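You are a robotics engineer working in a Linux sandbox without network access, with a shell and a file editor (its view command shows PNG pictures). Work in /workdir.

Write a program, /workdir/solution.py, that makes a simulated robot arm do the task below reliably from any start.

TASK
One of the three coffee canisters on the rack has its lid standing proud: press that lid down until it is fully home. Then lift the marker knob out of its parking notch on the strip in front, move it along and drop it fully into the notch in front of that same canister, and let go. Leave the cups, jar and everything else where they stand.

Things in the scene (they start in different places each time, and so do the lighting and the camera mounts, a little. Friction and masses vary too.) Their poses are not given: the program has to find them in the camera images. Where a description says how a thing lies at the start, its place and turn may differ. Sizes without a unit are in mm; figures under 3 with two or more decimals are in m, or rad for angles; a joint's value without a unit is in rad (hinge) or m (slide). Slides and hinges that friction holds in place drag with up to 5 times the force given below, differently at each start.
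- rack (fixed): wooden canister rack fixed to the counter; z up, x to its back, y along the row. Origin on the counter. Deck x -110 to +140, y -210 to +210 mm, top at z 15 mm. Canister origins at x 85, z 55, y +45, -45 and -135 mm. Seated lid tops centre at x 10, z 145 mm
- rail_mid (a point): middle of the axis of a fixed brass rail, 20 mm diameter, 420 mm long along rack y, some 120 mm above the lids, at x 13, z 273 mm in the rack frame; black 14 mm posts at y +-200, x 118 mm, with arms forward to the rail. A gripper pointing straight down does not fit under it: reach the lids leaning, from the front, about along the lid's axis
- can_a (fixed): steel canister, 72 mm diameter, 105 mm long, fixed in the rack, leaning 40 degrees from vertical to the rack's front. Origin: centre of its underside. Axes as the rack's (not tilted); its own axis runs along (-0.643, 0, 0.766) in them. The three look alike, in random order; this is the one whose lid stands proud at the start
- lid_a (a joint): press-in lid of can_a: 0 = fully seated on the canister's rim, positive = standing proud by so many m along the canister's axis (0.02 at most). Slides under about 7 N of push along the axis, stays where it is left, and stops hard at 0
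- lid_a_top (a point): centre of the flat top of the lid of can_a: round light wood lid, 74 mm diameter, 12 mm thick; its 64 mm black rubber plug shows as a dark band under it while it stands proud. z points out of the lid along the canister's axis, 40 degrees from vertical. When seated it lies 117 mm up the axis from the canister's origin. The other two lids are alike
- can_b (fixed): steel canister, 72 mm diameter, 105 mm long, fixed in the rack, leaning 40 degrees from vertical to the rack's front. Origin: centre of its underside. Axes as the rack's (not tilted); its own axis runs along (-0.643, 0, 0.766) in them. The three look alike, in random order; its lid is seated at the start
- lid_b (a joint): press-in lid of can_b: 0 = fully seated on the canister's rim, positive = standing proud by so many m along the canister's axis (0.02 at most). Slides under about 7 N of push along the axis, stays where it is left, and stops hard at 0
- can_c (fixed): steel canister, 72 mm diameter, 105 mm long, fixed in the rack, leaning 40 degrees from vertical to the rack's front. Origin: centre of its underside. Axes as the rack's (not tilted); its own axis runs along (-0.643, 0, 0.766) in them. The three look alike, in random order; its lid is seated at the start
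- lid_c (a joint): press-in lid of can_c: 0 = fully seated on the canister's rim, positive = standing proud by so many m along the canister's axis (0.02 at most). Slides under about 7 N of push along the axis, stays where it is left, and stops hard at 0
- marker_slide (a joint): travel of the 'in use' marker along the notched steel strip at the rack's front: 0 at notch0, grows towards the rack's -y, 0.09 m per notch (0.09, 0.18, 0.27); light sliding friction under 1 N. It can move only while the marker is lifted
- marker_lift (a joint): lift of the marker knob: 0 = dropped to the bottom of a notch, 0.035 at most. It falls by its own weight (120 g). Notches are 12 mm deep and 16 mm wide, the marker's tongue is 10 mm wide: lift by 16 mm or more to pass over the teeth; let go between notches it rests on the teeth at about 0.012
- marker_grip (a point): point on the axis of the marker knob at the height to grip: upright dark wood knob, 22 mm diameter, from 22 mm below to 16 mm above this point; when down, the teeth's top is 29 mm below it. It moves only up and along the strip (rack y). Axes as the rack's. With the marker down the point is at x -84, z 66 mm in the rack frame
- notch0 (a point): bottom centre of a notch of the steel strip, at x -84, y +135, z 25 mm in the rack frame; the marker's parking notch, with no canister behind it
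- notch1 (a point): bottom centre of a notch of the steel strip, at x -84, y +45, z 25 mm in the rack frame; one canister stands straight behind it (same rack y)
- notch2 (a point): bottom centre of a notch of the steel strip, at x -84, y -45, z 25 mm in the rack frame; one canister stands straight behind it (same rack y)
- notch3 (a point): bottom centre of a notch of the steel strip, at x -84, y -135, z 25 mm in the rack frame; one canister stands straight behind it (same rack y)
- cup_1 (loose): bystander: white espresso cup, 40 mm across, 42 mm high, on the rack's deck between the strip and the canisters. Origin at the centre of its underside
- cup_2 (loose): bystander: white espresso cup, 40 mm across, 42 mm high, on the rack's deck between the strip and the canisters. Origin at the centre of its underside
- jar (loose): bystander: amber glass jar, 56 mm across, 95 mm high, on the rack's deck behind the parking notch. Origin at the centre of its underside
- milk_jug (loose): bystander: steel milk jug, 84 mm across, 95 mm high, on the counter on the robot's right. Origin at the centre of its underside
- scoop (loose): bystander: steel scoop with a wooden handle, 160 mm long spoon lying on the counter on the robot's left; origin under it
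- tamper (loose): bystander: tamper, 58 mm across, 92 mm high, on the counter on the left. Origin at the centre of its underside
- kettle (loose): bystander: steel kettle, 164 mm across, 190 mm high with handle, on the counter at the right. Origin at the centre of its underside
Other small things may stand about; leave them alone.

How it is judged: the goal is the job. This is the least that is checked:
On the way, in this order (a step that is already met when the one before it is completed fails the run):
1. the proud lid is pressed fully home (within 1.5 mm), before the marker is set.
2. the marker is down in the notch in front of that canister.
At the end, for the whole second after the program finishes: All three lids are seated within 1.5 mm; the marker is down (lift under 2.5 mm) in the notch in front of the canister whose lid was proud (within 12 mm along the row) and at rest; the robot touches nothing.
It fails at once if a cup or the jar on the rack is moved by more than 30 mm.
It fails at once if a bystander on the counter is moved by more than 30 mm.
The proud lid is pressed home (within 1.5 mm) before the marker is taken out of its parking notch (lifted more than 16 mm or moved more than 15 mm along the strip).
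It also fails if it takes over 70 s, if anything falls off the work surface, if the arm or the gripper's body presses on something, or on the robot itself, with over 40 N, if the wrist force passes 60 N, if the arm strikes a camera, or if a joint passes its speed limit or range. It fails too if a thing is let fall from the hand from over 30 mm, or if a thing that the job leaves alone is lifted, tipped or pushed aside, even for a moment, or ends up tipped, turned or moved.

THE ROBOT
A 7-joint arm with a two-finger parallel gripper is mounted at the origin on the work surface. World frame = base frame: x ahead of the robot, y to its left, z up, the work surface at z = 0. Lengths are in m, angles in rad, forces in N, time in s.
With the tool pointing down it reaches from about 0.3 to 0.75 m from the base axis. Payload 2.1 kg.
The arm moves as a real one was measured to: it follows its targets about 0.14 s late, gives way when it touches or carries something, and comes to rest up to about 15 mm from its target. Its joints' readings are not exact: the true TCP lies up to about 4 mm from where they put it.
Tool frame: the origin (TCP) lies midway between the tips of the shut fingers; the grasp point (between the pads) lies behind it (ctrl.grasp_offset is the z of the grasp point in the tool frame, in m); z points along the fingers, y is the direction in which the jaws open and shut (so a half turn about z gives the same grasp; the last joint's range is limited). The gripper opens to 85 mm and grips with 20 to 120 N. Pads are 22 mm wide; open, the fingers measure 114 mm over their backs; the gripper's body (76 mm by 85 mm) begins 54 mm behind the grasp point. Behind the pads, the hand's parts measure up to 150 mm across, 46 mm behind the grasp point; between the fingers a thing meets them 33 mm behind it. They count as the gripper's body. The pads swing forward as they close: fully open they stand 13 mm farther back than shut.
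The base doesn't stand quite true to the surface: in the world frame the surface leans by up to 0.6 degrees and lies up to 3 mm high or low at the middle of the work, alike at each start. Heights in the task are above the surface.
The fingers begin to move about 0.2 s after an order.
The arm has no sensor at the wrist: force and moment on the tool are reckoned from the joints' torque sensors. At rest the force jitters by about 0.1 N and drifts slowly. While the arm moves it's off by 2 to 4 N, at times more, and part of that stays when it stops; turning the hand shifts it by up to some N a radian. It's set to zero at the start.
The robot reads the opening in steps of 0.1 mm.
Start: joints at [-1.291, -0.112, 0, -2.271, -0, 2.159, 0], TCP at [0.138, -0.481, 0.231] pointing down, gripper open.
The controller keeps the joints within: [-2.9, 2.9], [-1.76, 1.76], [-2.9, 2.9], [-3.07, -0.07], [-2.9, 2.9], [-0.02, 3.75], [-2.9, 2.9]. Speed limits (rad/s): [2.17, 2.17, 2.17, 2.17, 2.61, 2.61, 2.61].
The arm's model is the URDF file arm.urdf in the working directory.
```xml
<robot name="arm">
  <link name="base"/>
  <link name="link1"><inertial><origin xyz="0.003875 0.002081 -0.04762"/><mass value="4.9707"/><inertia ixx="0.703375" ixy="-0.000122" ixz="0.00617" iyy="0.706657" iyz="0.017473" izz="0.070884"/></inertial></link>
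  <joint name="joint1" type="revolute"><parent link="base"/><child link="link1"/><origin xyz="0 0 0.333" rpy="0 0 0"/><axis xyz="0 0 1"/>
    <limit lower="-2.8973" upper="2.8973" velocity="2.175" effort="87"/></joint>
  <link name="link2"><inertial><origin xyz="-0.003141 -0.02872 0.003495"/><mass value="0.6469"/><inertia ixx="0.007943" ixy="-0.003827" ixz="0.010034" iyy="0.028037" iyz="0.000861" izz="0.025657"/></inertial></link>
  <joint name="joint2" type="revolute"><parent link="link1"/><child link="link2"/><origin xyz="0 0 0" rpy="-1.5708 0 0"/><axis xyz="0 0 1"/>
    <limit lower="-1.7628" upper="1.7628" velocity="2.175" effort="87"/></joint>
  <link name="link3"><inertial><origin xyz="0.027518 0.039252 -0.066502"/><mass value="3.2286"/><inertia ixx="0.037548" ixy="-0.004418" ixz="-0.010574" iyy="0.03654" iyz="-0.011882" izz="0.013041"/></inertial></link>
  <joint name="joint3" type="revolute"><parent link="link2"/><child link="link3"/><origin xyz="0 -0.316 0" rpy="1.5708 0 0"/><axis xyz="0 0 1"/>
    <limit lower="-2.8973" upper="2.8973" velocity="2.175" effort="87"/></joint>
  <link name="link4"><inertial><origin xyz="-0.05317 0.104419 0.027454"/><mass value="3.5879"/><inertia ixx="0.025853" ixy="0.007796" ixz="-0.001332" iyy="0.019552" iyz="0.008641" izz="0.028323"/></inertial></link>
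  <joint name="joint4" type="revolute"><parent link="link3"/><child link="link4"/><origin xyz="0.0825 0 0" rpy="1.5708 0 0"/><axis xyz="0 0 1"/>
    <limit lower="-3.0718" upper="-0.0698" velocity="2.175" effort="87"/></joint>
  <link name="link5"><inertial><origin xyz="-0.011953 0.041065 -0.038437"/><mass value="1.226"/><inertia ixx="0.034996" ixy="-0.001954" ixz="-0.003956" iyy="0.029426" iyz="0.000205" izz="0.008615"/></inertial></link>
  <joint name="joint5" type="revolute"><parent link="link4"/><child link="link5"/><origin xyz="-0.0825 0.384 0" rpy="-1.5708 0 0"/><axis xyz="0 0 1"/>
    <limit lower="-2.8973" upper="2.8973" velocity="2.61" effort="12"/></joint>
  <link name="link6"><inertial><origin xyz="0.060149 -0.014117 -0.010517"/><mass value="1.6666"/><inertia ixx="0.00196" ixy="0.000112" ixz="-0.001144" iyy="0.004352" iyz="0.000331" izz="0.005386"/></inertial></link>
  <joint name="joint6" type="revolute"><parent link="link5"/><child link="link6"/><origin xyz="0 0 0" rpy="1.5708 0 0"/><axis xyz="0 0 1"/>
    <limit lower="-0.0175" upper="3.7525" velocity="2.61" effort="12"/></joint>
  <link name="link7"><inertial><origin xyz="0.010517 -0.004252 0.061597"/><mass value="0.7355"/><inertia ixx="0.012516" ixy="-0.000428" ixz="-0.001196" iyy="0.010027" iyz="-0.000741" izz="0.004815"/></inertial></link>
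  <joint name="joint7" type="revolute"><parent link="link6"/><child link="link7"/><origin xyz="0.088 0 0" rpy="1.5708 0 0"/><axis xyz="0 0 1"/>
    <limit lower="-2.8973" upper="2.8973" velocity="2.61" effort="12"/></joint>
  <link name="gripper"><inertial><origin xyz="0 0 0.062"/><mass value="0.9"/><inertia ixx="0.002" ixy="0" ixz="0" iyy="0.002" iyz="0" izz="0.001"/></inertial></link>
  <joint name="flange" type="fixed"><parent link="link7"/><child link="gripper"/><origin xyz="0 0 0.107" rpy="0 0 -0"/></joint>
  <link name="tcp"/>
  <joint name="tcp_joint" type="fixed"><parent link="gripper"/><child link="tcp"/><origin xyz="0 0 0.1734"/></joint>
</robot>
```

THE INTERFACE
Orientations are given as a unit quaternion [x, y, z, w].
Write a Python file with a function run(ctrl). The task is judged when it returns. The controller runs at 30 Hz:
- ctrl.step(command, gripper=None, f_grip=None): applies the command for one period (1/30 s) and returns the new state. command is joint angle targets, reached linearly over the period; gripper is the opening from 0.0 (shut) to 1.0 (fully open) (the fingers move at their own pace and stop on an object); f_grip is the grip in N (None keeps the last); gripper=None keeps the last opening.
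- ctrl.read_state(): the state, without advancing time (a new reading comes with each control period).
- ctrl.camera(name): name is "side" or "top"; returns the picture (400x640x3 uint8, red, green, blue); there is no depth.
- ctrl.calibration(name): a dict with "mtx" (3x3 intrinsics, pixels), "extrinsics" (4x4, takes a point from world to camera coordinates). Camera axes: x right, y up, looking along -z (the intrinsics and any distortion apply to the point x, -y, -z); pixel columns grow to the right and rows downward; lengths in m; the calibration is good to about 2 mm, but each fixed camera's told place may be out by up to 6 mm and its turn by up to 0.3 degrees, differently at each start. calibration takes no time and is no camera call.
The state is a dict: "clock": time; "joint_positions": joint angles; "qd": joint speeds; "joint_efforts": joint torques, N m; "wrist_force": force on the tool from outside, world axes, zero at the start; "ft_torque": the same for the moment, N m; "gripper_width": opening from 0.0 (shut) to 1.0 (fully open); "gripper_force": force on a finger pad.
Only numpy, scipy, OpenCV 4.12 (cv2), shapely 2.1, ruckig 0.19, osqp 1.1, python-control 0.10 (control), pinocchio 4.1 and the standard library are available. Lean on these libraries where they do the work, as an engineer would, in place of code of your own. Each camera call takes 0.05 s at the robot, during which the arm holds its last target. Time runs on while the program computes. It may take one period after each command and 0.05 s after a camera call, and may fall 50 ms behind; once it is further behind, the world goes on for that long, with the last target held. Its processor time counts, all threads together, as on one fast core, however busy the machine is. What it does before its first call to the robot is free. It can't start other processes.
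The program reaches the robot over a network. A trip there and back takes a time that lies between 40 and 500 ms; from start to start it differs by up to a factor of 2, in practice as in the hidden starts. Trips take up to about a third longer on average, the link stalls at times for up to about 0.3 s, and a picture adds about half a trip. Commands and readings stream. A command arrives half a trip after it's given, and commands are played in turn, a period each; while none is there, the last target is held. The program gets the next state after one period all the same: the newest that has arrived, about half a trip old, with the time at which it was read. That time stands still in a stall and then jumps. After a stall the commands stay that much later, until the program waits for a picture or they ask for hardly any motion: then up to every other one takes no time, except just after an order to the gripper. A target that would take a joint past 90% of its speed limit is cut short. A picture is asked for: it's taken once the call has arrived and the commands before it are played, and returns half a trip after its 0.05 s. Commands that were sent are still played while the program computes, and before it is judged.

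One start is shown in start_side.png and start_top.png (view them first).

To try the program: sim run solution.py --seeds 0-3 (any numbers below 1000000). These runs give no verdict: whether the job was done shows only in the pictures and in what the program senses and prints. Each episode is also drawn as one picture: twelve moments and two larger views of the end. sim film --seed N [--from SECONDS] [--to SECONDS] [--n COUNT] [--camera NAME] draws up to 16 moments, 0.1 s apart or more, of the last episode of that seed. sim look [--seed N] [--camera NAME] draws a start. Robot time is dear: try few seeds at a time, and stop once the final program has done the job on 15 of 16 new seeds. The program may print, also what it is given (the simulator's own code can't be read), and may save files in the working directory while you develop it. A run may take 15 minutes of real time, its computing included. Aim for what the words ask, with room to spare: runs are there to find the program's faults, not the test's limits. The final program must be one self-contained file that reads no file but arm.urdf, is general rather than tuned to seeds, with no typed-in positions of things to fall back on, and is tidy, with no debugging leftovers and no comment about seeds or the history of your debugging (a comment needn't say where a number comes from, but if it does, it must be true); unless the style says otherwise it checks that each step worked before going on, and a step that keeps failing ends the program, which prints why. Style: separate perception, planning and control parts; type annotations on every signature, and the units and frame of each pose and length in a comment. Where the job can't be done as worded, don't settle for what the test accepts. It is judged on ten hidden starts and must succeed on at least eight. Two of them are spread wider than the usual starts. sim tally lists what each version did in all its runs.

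View /workdir/start_side.png

View /workdir/start_top.png

```bash
cd /workdir; ls -la; sim --help; sim run --help; sim look --help; sim film --help; nproc; python3 -V
```

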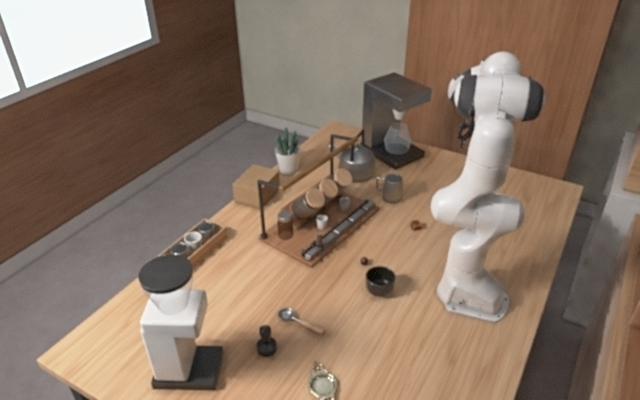

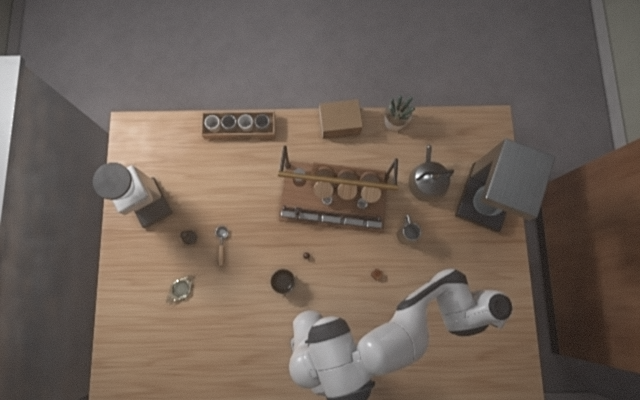

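```text
total 652
drwxr-xr-x  3 agent agent   4096 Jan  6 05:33 .
drwxr-xr-x 23 root  root    4096 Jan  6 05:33 ..
-rw-r--r--  1 agent agent   3563 Jan  1  1970 arm.urdf
drwxr-xr-x  2 agent agent   4096 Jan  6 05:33 pics
-rw-r--r--  1 agent agent 321084 Jan  1  1970 start_side.png
-rw-r--r--  1 agent agent 325893 Jan  1  1970 start_top.png
usage: sim [-h] {run,look,film,tally} ...

positional arguments:
  {run,look,film,tally}

options:
  -h, --help            show this help message and exit
usage: sim run [-h] [--seeds SEEDS] [--film] program

positional arguments:
  program

options:
  -h, --help     show this help message and exit
  --seeds SEEDS
  --film
usage: sim look [-h] [--seed SEED] [--camera CAMERA]

options:
  -h, --help       show this help message and exit
  --seed SEED
  --camera CAMERA
usage: sim film [-h] [--seed SEED] [--from START] [--to STOP] [--n N]
                [--camera CAMERA]

options:
  -h, --help       show this help message and exit
  --seed SEED
  --from START
  --to STOP
  --n N
  --camera CAMERA
4
Python 3.13.15
```

```bash
cd /workdir; mkdir -p data; cat > grab.py <<'E'
import numpy as np, cv2, time, os, pickle
def run(ctrl):
    s=ctrl.read_state(); print(s, ctrl.grasp_offset)
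    print([a for a in dir(ctrl) if not a.startswith('_')])
    d={}
    for n in ('side','top'):
        d[n]=[]
        for k in range(4):
            d[n].append(ctrl.camera(n)); print(ctrl.read_state()['clock'])
        d[n+'_cal']=ctrl.calibration(n); print(d[n+'_cal'])
    i=0
    while os.path.exists(f'data/g{i}.pkl'): i+=1
    pickle.dump(d,open(f'data/g{i}.pkl','wb')); print('saved',i)
E
time sim run grab.py --seeds 0-1; ls data pics; sim look --seed 2; ls pics
```

```text
seed 0: ran (2.3 s)
  peaks (forces smoothed over 0.04 s; joint_speed as a share of its limit): {'wrist_N': 0.04, 'joint_speed': 0.0}
  printed:
    {'clock': 0.0, 'joint_positions': array([-1.29100516e+00, -1.12202814e-01,  9.93493797e-06, -2.27101181e+00,
           -1.32877767e-07,  2.15907512e+00,  9.77716556e-06]), 'qd': array([-0.00244862, -0.0010166 , -0.00202093, -0.00028819,  0.00122567,
            0.00424541,  0.00065184]), 'joint_efforts': array([ 1.22442190e-01, -2.63203000e+01,  5.47096858e-02,  2.24183613e+01,
            5.75464567e-01,  2.46275392e+00, -5.75806822e-03]), 'wrist_force': array([0., 0., 0.]), 'ft_torque': array([-0.00159075, -0.00102896, -0.00239274]), 'gripper_force': 0.0, 'gripper_width': 1.0003747072599531} -0.0187
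    ['MotionError', 'calibration', 'camera', 'grasp_offset', 'read_state', 'step']
    0.0917
    0.2
    0.35
    0.475
    {'mtx': array([[532.33106039,   0.        , 322.86547793],
           [  0.        , 532.33106039, 203.97748151],
           [  0.        ,   0.        ,   1.        ]]), 'extrinsics': array([[-0.85707226, -0.51473962,  0.02168545,  0.4374045 ],
           [ 0.31529115, -0.49075944,  0.81224791, -0.28546589],
           [-0.40745384,  0.70299238,  0.58290915, -1.71202517],
           [ 0.        ,  0.        ,  0.        ,  1.        ]])}
    0.6
    0.7083
    0.875
    0.9833
    {'mtx': array([[457.29290129,   0.        , 307.5252473 ],
           [  0.        , 457.29290129, 199.9180687 ],
           [  0.        ,   0.        ,   1.        ]]), 'extrinsics': array([[-0.02017086, -0.99978155,  0.00547537,  0.02260848],
           [ 0.97968192, -0.01867175,  0.19968649, -0.52964327],
           [-0.19954064,  0.00939197,  0.97984454, -1.72843497],
           [ 0.        ,  0.        ,  0.        ,  1.        ]])}
    saved 0
seed 1: ran (2.43 s)
  peaks (forces smoothed over 0.04 s; joint_speed as a share of its limit): {'wrist_N': 0.04, 'joint_speed': 0.0}
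  printed:
    {'clock': 0.0, 'joint_positions': array([-1.29099880e+00, -1.12196988e-01,  1.06906992e-06, -2.27101813e+00,
            1.66299114e-06,  2.15909194e+00, -2.78857064e-06]), 'qd': array([-2.08273278e-03, -8.73685835e-05,  2.75280764e-03,  1.87639128e-03,
            1.53975681e-03,  2.34615445e-03,  1.36868563e-03]), 'joint_efforts': array([ 1.25677044e-01, -2.62962297e+01,  6.62812005e-02,  2.24470144e+01,
            5.96906167e-01,  2.47199864e+00, -6.13494581e-03]), 'wrist_force': array([0., 0., 0.]), 'ft_torque': array([ 0.00236118, -0.00540228,  0.00159832]), 'gripper_force': 0.0, 'gripper_width': 1.0003747072599531} -0.0187
    ['MotionError', 'calibration', 'camera', 'grasp_offset', 'read_state', 'step']
    0.1167
    0.25
    0.3833
    0.5417
    {'mtx': array([[532.33106039,   0.        , 322.86547793],
           [  0.        , 532.33106039, 203.97748151],
           [  0.        ,   0.        ,   1.        ]]), 'extrinsics': array([[-0.87070741, -0.49167284, -0.01124394,  0.4516169 ],
           [ 0.28017617, -0.51469684,  0.81030147, -0.26447101],
           [-0.40419045,  0.70238521,  0.58590537, -1.73282162],
           [ 0.        ,  0.        ,  0.        ,  1.        ]])}
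    0.675
    0.8167
    0.9583
    1.1
    {'mtx': array([[457.29290129,   0.        , 307.5252473 ],
           [  0.        , 457.29290129, 199.9180687 ],
           [  0.        ,   0.        ,   1.        ]]), 'extrinsics': array([[-3.43776761e-02, -9.99407463e-01, -1.70214572e-03,
             4.81533535e-02],
           [ 9.78221029e-01, -3.39976465e-02,  2.04762735e-01,
            -5.24963261e-01],
           [-2.04699275e-01,  5.37419225e-03,  9.78810158e-01,
            -1.74977427e+00],
           [ 0.00000000e+00,  0.00000000e+00,  0.00000000e+00,
             1.00000000e+00]])}
    saved 1
2 run
data:
g0.pkl
g1.pkl

pics:
picture: /workdir/pics/look_1.png
look_1.png

real	0m4.084s
user	0m0.019s
sys	0m0.004s
```

```bash
cd /workdir; sed -i 's/print(s, ctrl.grasp_offset)/pass/; /dir(ctrl)/d; s/; print(d\[n+._cal.\])//; s/; print(ctrl.read_state()\[.clock.\])//' grab.py; sim run grab.py --seeds 2-15 | grep -E "seed|saved" | tr '\n' ' '
cat > view.py <<'E'
import pickle,numpy as np,cv2,sys
def proj(cal,P):
    P=np.atleast_2d(P); c=P@cal['extrinsics'][:3,:3].T+cal['extrinsics'][:3,3]; c=c*[1,-1,-1]
    u=c@cal['mtx'].T; return u[:,:2]/u[:,2:]
def crop(i,n,S=6,w=170,h=150):
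    d=pickle.load(open(f'data/g{i}.pkl','rb'))
    im=np.mean(d[n],0).astype(np.uint8)
    c=proj(d[n+'_cal'],[0.57,-0.03,0.1])[0].astype(int)
    x=im[c[1]-h//2:c[1]+h//2,c[0]-w//2:c[0]+w//2]
    return cv2.resize(x,None,fx=S,fy=S,interpolation=cv2.INTER_CUBIC)[...,::-1]
if __name__=='__main__':
    cv2.imwrite('pics/z0.png',np.hstack([crop(0,'side'),crop(0,'top')]))
    for n in('side','top'):
        cv2.imwrite(f'pics/all_{n}.png',np.vstack([np.hstack([crop(4*r+c,n,2.5,200,160) for c in range(4)]) for r in range(4)]))
    d=pickle.load(open(f'data/g0.pkl','rb'))
    print(np.std(np.array(d['side'],float),0).mean(),np.std(np.array(d['top'],float),0).mean())
E
python3 view.py
```

View /workdir/pics/z0.png

View /workdir/pics/all_side.png

View /workdir/pics/all_top.png

```text
seed 2: ran (2.38 s)     saved 2 seed 3: ran (2.38 s)     saved 4 seed 4: ran (2.23 s)     saved 3 seed 5: ran (2.68 s)     saved 5 seed 6: ran (2.54 s)     saved 6 seed 7: ran (2.48 s)     saved 8 seed 8: ran (2.23 s)     saved 7 seed 9: ran (2.43 s)     saved 9 seed 10: ran (2.4 s)     saved 11 seed 11: ran (2.23 s)     saved 10 seed 12: ran (2.44 s)     saved 12 seed 13: ran (2.33 s)     saved 13 seed 14: ran (2.32 s)     saved 14 seed 15: ran (2.23 s)     saved 15 1.17899857221788 1.593786235081914
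```

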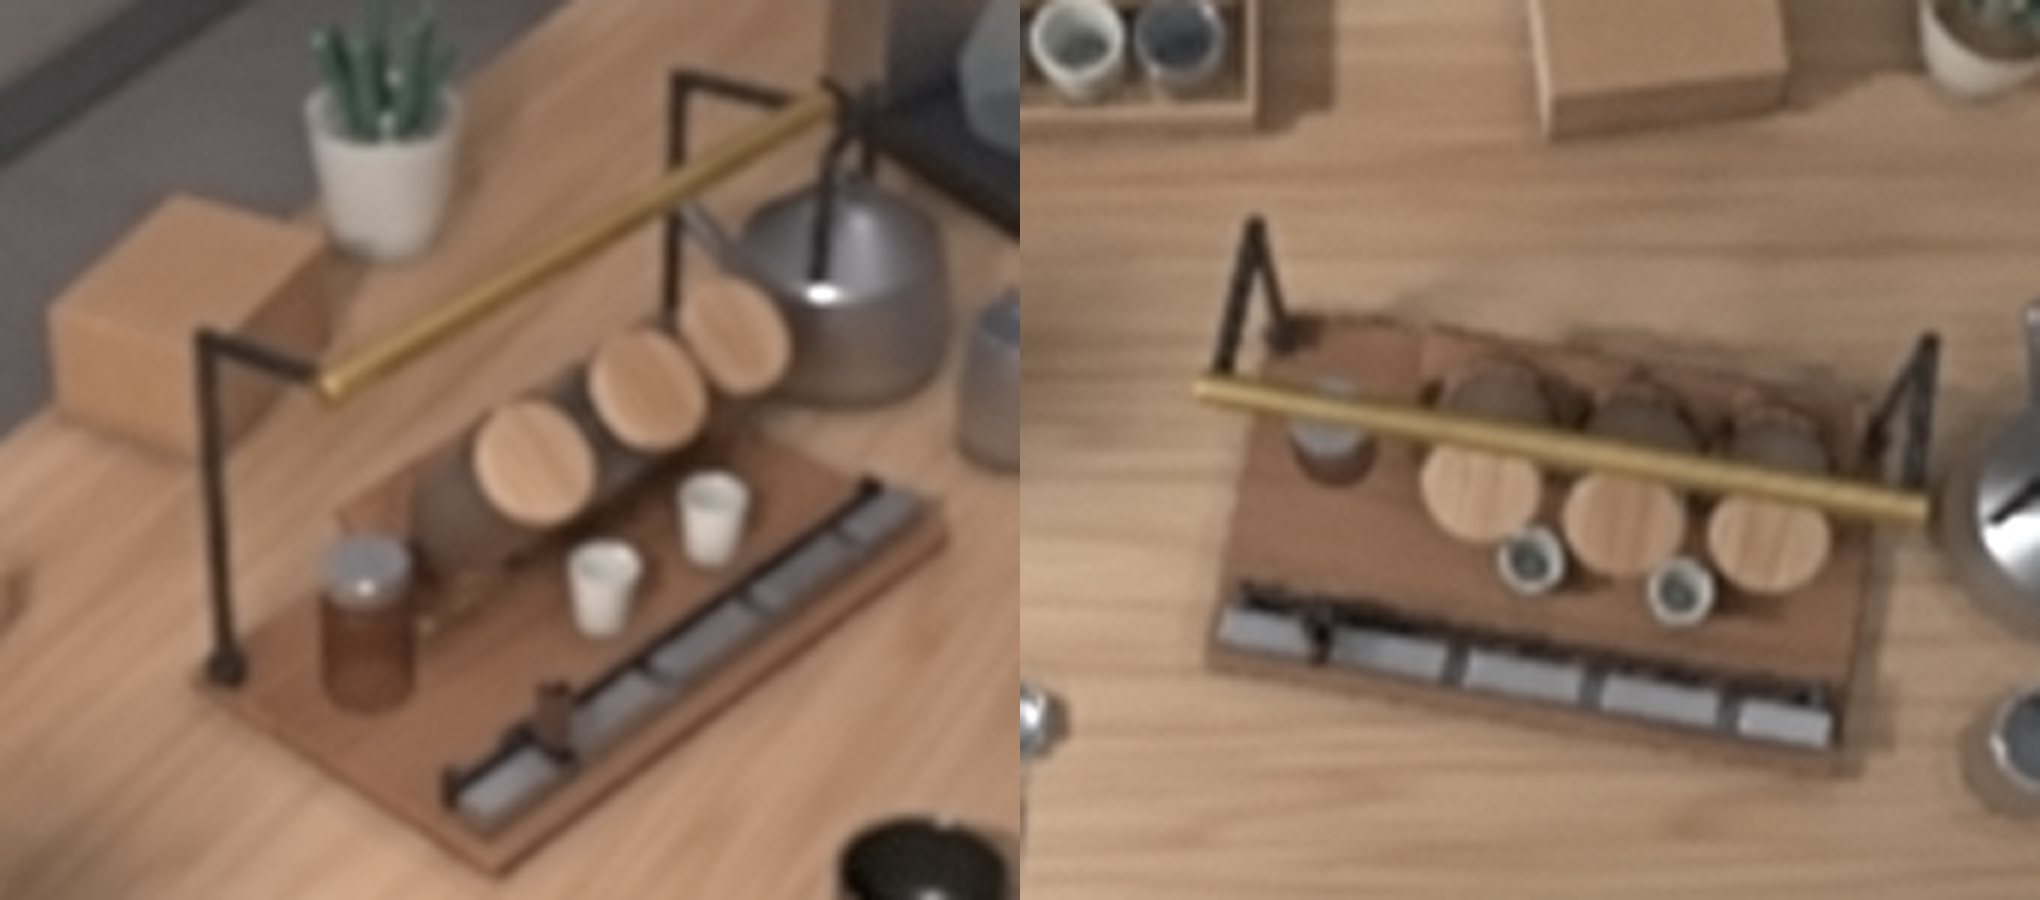

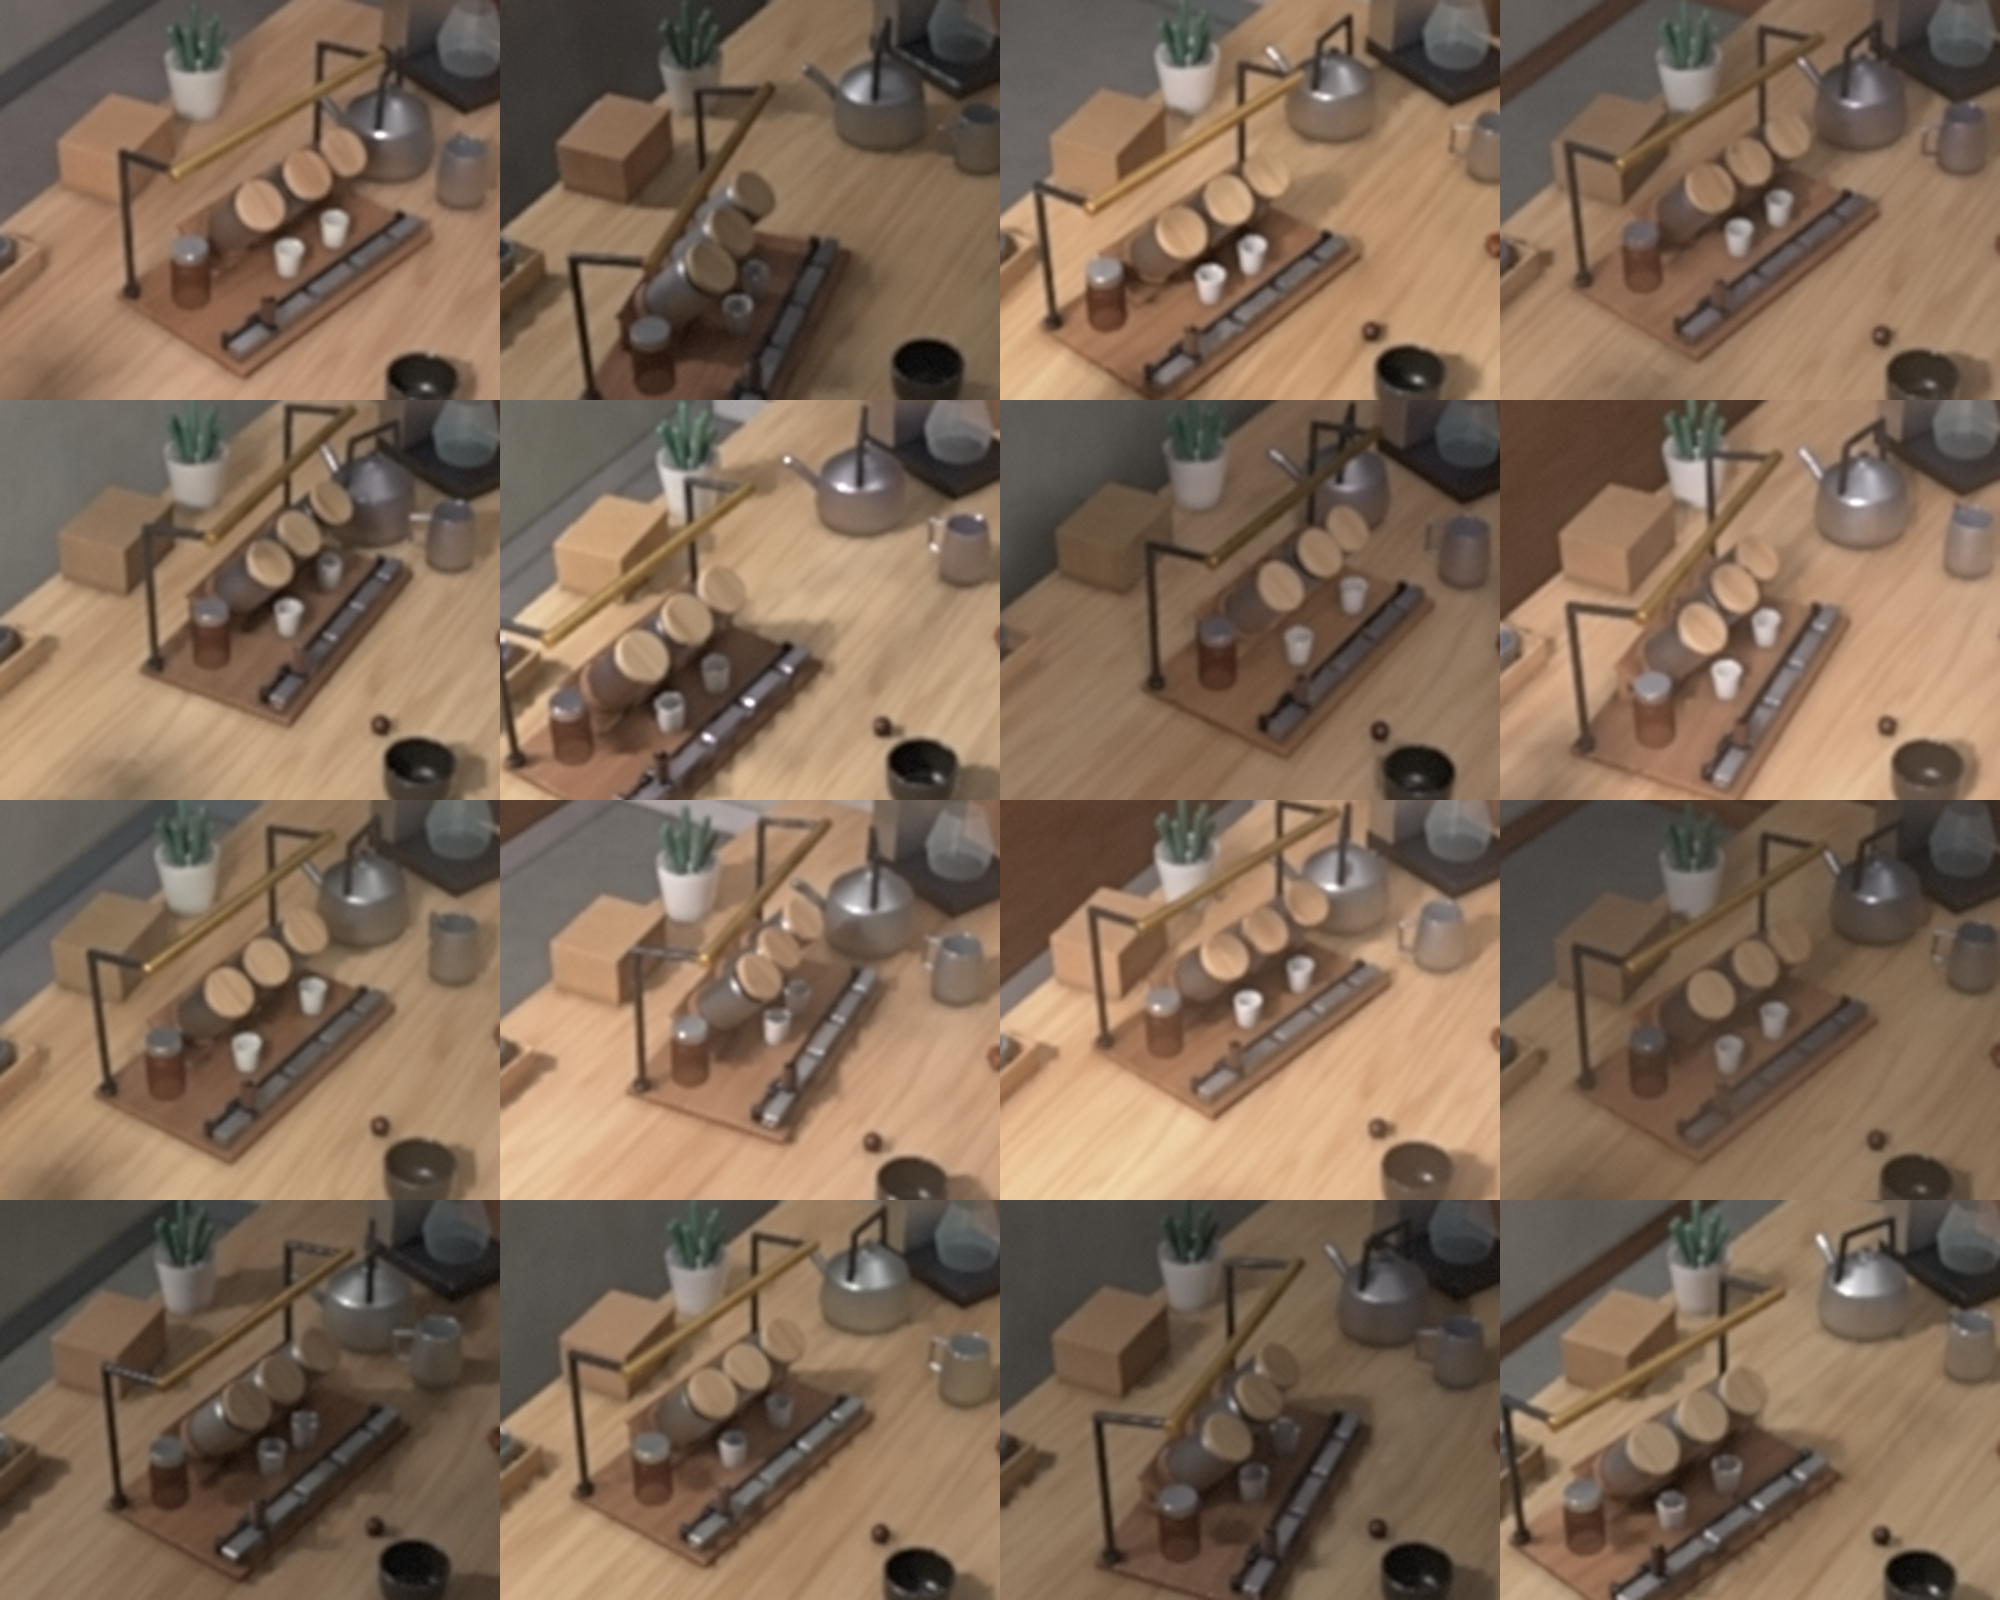

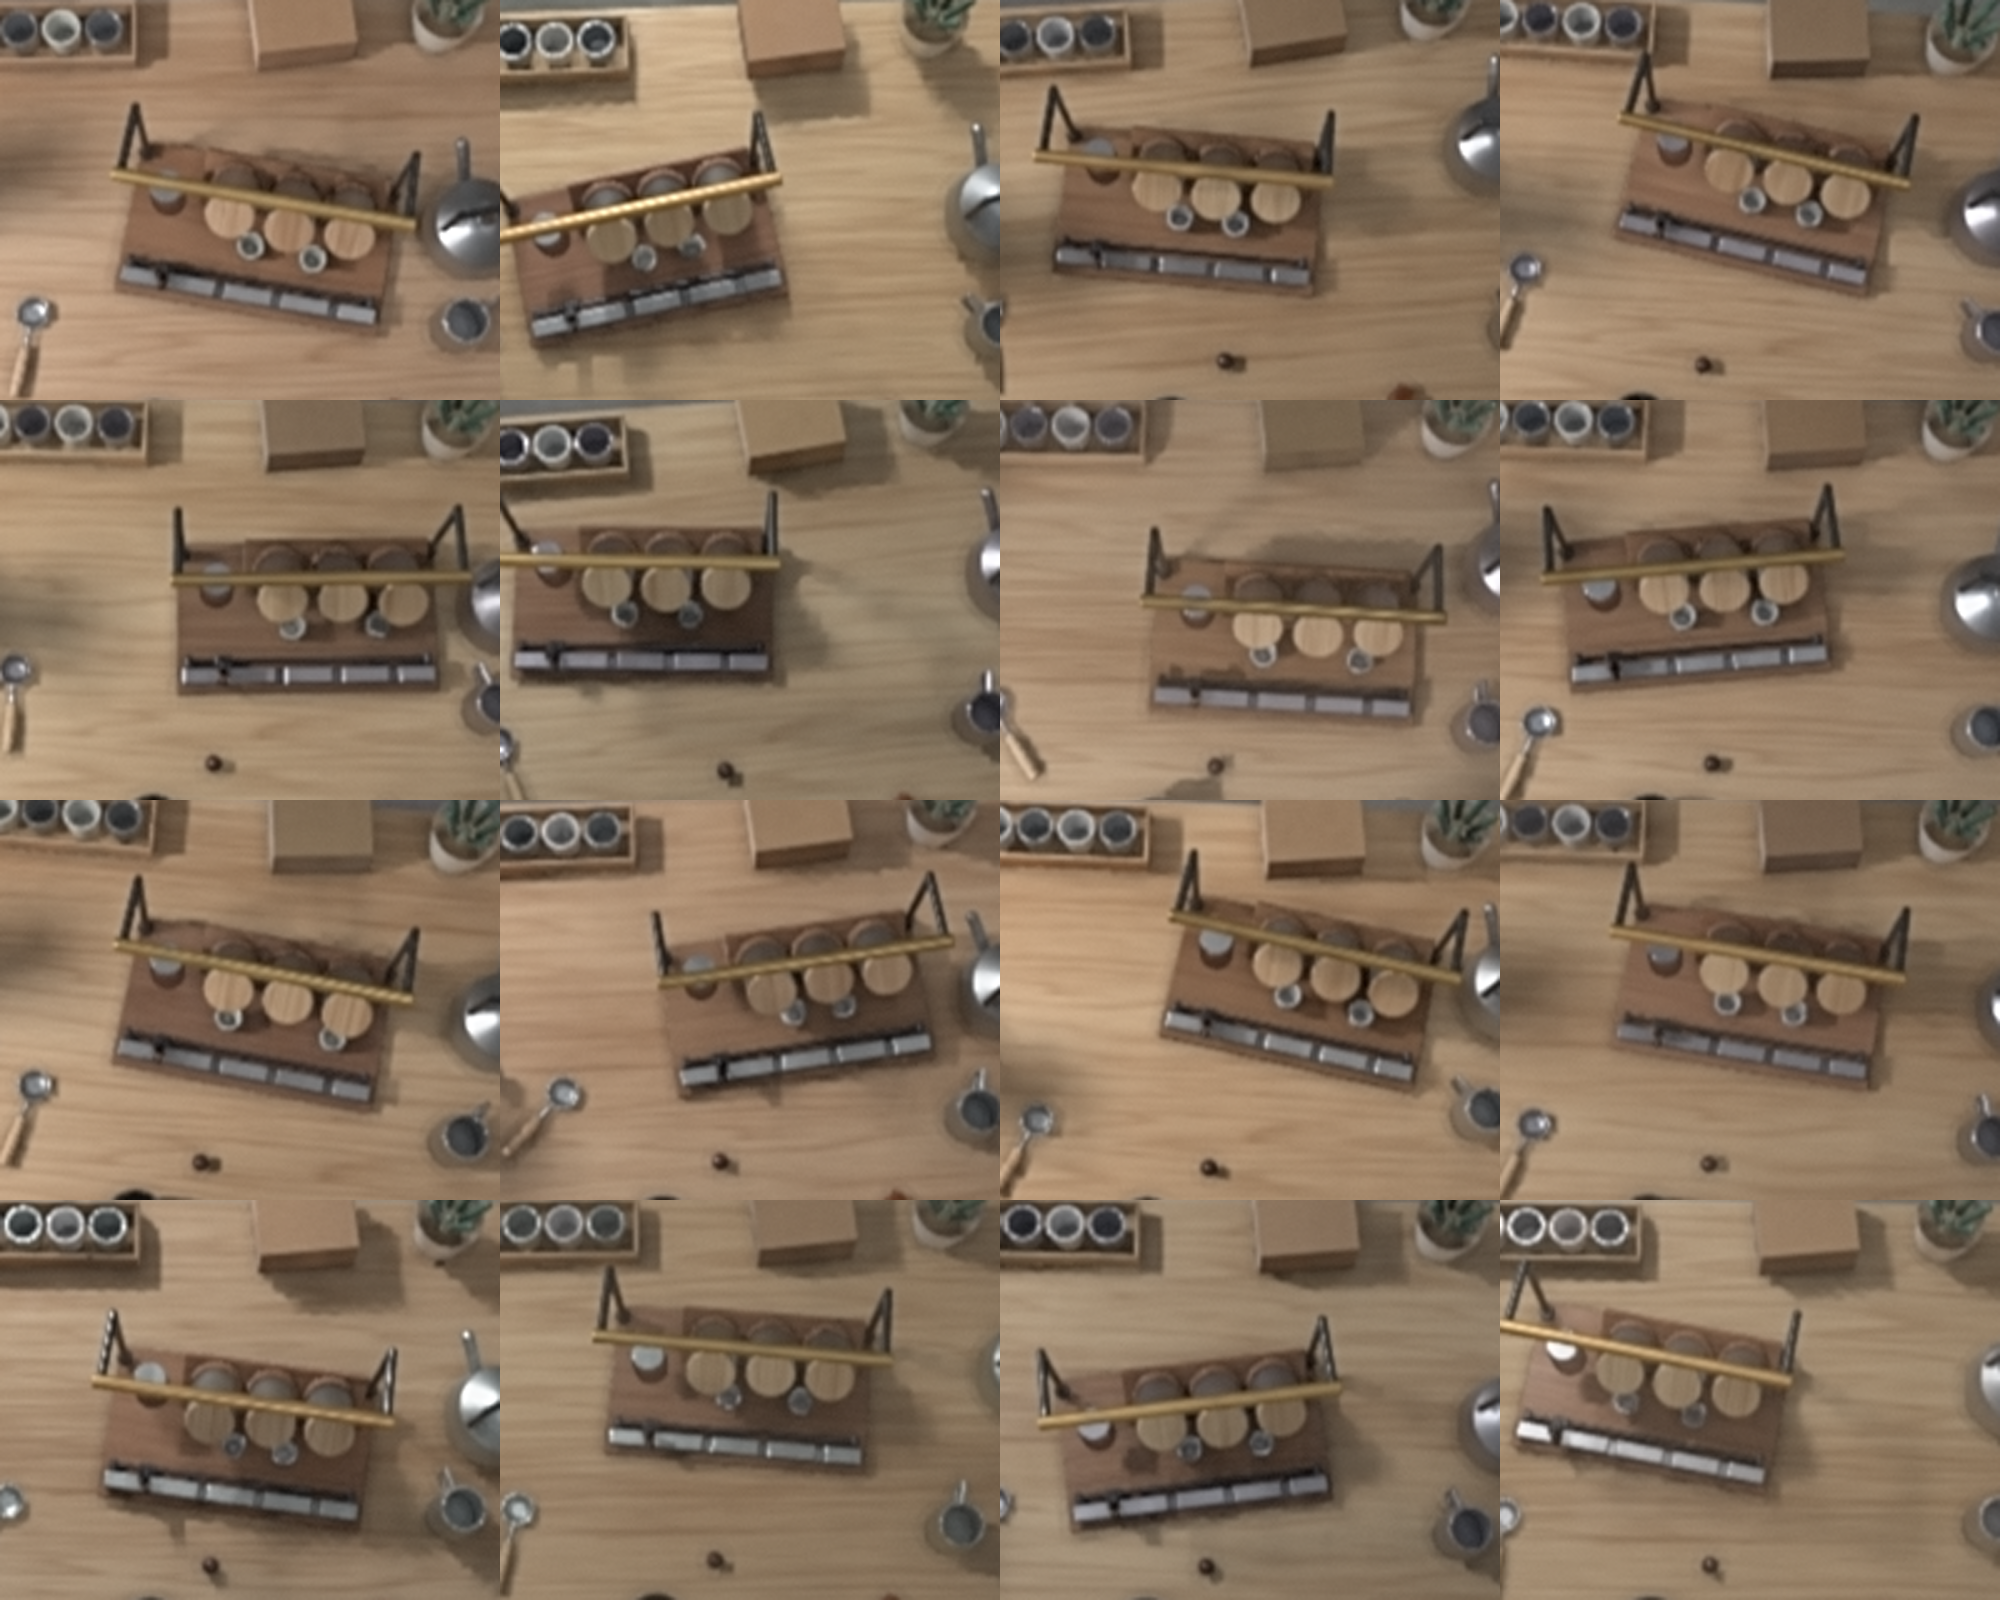

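```bash
cd /workdir; cat > per0.py <<'E'
import pickle,numpy as np,cv2,time
from scipy.optimize import least_squares
from scipy.ndimage import map_coordinates
from view import proj
AX=np.array([-np.sin(np.radians(40)),0,np.cos(np.radians(40))]); UP=np.array([AX[2],0,-AX[0]]); EY=np.array([0,1.,0])
def line(a,b,step=.012):
    a,b=np.array(a,float),np.array(b,float); L=np.linalg.norm(b-a); n=max(2,int(L/step))
    t=(np.arange(n)+.5)/n
    return a+t[:,None]*(b-a), np.tile((b-a)/L,(n,1))
def tube(a,b,r,eye):
    P,T=line(a,b); s=np.cross(T,P-eye); s/=np.linalg.norm(s,axis=1)[:,None]
    return np.vstack([P+r*s,P-r*s]),np.vstack([T,T])
def model(eye):
    L=[tube((.013,-.21,.273),(.013,.21,.273),.01,eye)]
    for y in(-.2,.2):
        L+=[tube((.118,y,.03),(.118,y,.265),.007,eye),tube((.11,y,.273),(.025,y,.273),.007,eye)]
    L+=[line((-.11,-.21,0),(-.11,.21,0)),line((-.11,.21,0),(.14,.21,0)),line((-.11,-.21,.015),(.0,-.21,.015))]
    for y in(.045,-.045,-.135):
        a=np.linspace(0,2*np.pi,16,endpoint=False)[:,None]
        L.append((np.array([.01,y,.145])+.037*(np.cos(a)*UP+np.sin(a)*EY),-np.sin(a)*UP+np.cos(a)*EY))
    return np.vstack([l[0] for l in L]),np.vstack([l[1] for l in L])
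def Rz(a): return np.array([[np.cos(a),-np.sin(a),0],[np.sin(a),np.cos(a),0],[0,0,1]])
def eyeof(c): return np.linalg.inv(c['extrinsics'])[:3,3]
def omaps(im,sig):
    g=cv2.GaussianBlur(np.log(im.astype(np.float32)+10),(0,0),.7)
    gx=cv2.Sobel(g,-1,1,0)/8; gy=cv2.Sobel(g,-1,0,1)/8
    a=(gx*gx).sum(2);b=(gy*gy).sum(2);c=(gx*gy).sum(2)
    n=a+b+.05**2
    return cv2.GaussianBlur(np.dstack([(a-b)/n,2*c/n]),(0,0),sig)
def coarse(d):
    X,Y=np.meshgrid(np.arange(.35,.8,.01),np.arange(-.35,.35,.01)); O=np.c_[X.ravel(),Y.ravel(),0*X.ravel()]
    best=[];M={n:omaps(np.mean(d[n],0),1.5) for n in('side','top')}
    for yaw in np.arange(-.7,.7,.035):
        R=Rz(yaw);S=0;c0=np.array([.57,0,0])
        for n in M:
            cal=d[n+'_cal'];P,T=model(R.T@(eyeof(cal)-c0));P=P[::2]@R.T;T=T[::2]@R.T
            t=proj(cal,P+c0+.001*T)-proj(cal,P+c0);th=2*np.arctan2(t[:,0],-t[:,1])
            uv=proj(cal,(O[:,None]+P).reshape(-1,3)).reshape(len(O),-1,2).astype(np.float32)
            v=cv2.remap(M[n],uv,None,cv2.INTER_LINEAR)
            S=S+(v[...,0]@np.cos(th)+v[...,1]@np.sin(th))/len(P)
        k=S.argmax();best.append((S[k],*O[k,:2],yaw))
    return sorted(best)[::-1]
if __name__=='__main__':
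    out=[]
    for i in range(16):
        d=pickle.load(open(f'data/g{i}.pkl','rb'));t=time.time();b=coarse(d);print(i,np.round(b[0],3),np.round(b[6],3),time.time()-t);out.append(b[0][1:])
    np.save('data/coarse.npy',out); print(eyeof(d['top_cal']),eyeof(d['side_cal']))
E
OMP_NUM_THREADS=1 python3 per0.py
```

```text
0 [ 0.878  0.52  -0.04  -0.175] [ 0.617  0.52  -0.03  -0.07 ] 1.5242259502410889
1 [0.998 0.51  0.14  0.21 ] [0.674 0.51  0.13  0.315] 1.5162467956542969
2 [ 1.007  0.57   0.08  -0.14 ] [ 0.668  0.57   0.08  -0.035] 1.5528042316436768
3 [ 0.952  0.59  -0.03  -0.175] [ 0.645  0.6   -0.03  -0.28 ] 1.5023512840270996
4 [ 1.053  0.55  -0.12   0.035] [ 0.718  0.56  -0.12  -0.07 ] 1.5219261646270752
5 [ 0.98  0.59  0.14 -0.07] [0.647 0.59  0.14  0.035] 1.5129926204681396
6 [ 0.952  0.51  -0.08  -0.035] [ 0.622  0.51  -0.08   0.07 ] 1.4425480365753174
7 [1.015 0.56  0.06  0.105] [0.632 0.57  0.06  0.245] 1.4274709224700928
8 [ 1.041  0.56  -0.03  -0.105] [ 0.701  0.57  -0.03  -0.21 ] 1.4477262496948242
9 [ 0.872  0.57  -0.1    0.105] [ 0.58  0.57 -0.09  0.  ] 1.4651496410369873
10 [ 0.916  0.61  -0.1   -0.175] [ 0.679  0.61  -0.11  -0.07 ] 1.4144880771636963
11 [ 0.89  0.59 -0.02 -0.14] [ 0.635  0.59  -0.03  -0.035] 1.4259953498840332
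12 [ 0.929  0.52  -0.01  -0.105] [ 0.601  0.52  -0.01   0.   ] 1.3966898918151855
13 [ 0.977  0.59  -0.01  -0.07 ] [ 0.702  0.59  -0.01   0.035] 1.396528720855713
14 [1.031 0.51  0.06  0.175] [0.637 0.52  0.06  0.28 ] 1.3687207698822021
15 [ 0.969  0.58   0.13  -0.175] [ 0.589  0.58   0.13  -0.035] 1.413926601409912
[0.16444395 0.04366662 1.82550592] [-0.23779685  1.30041083  1.25039129]
```

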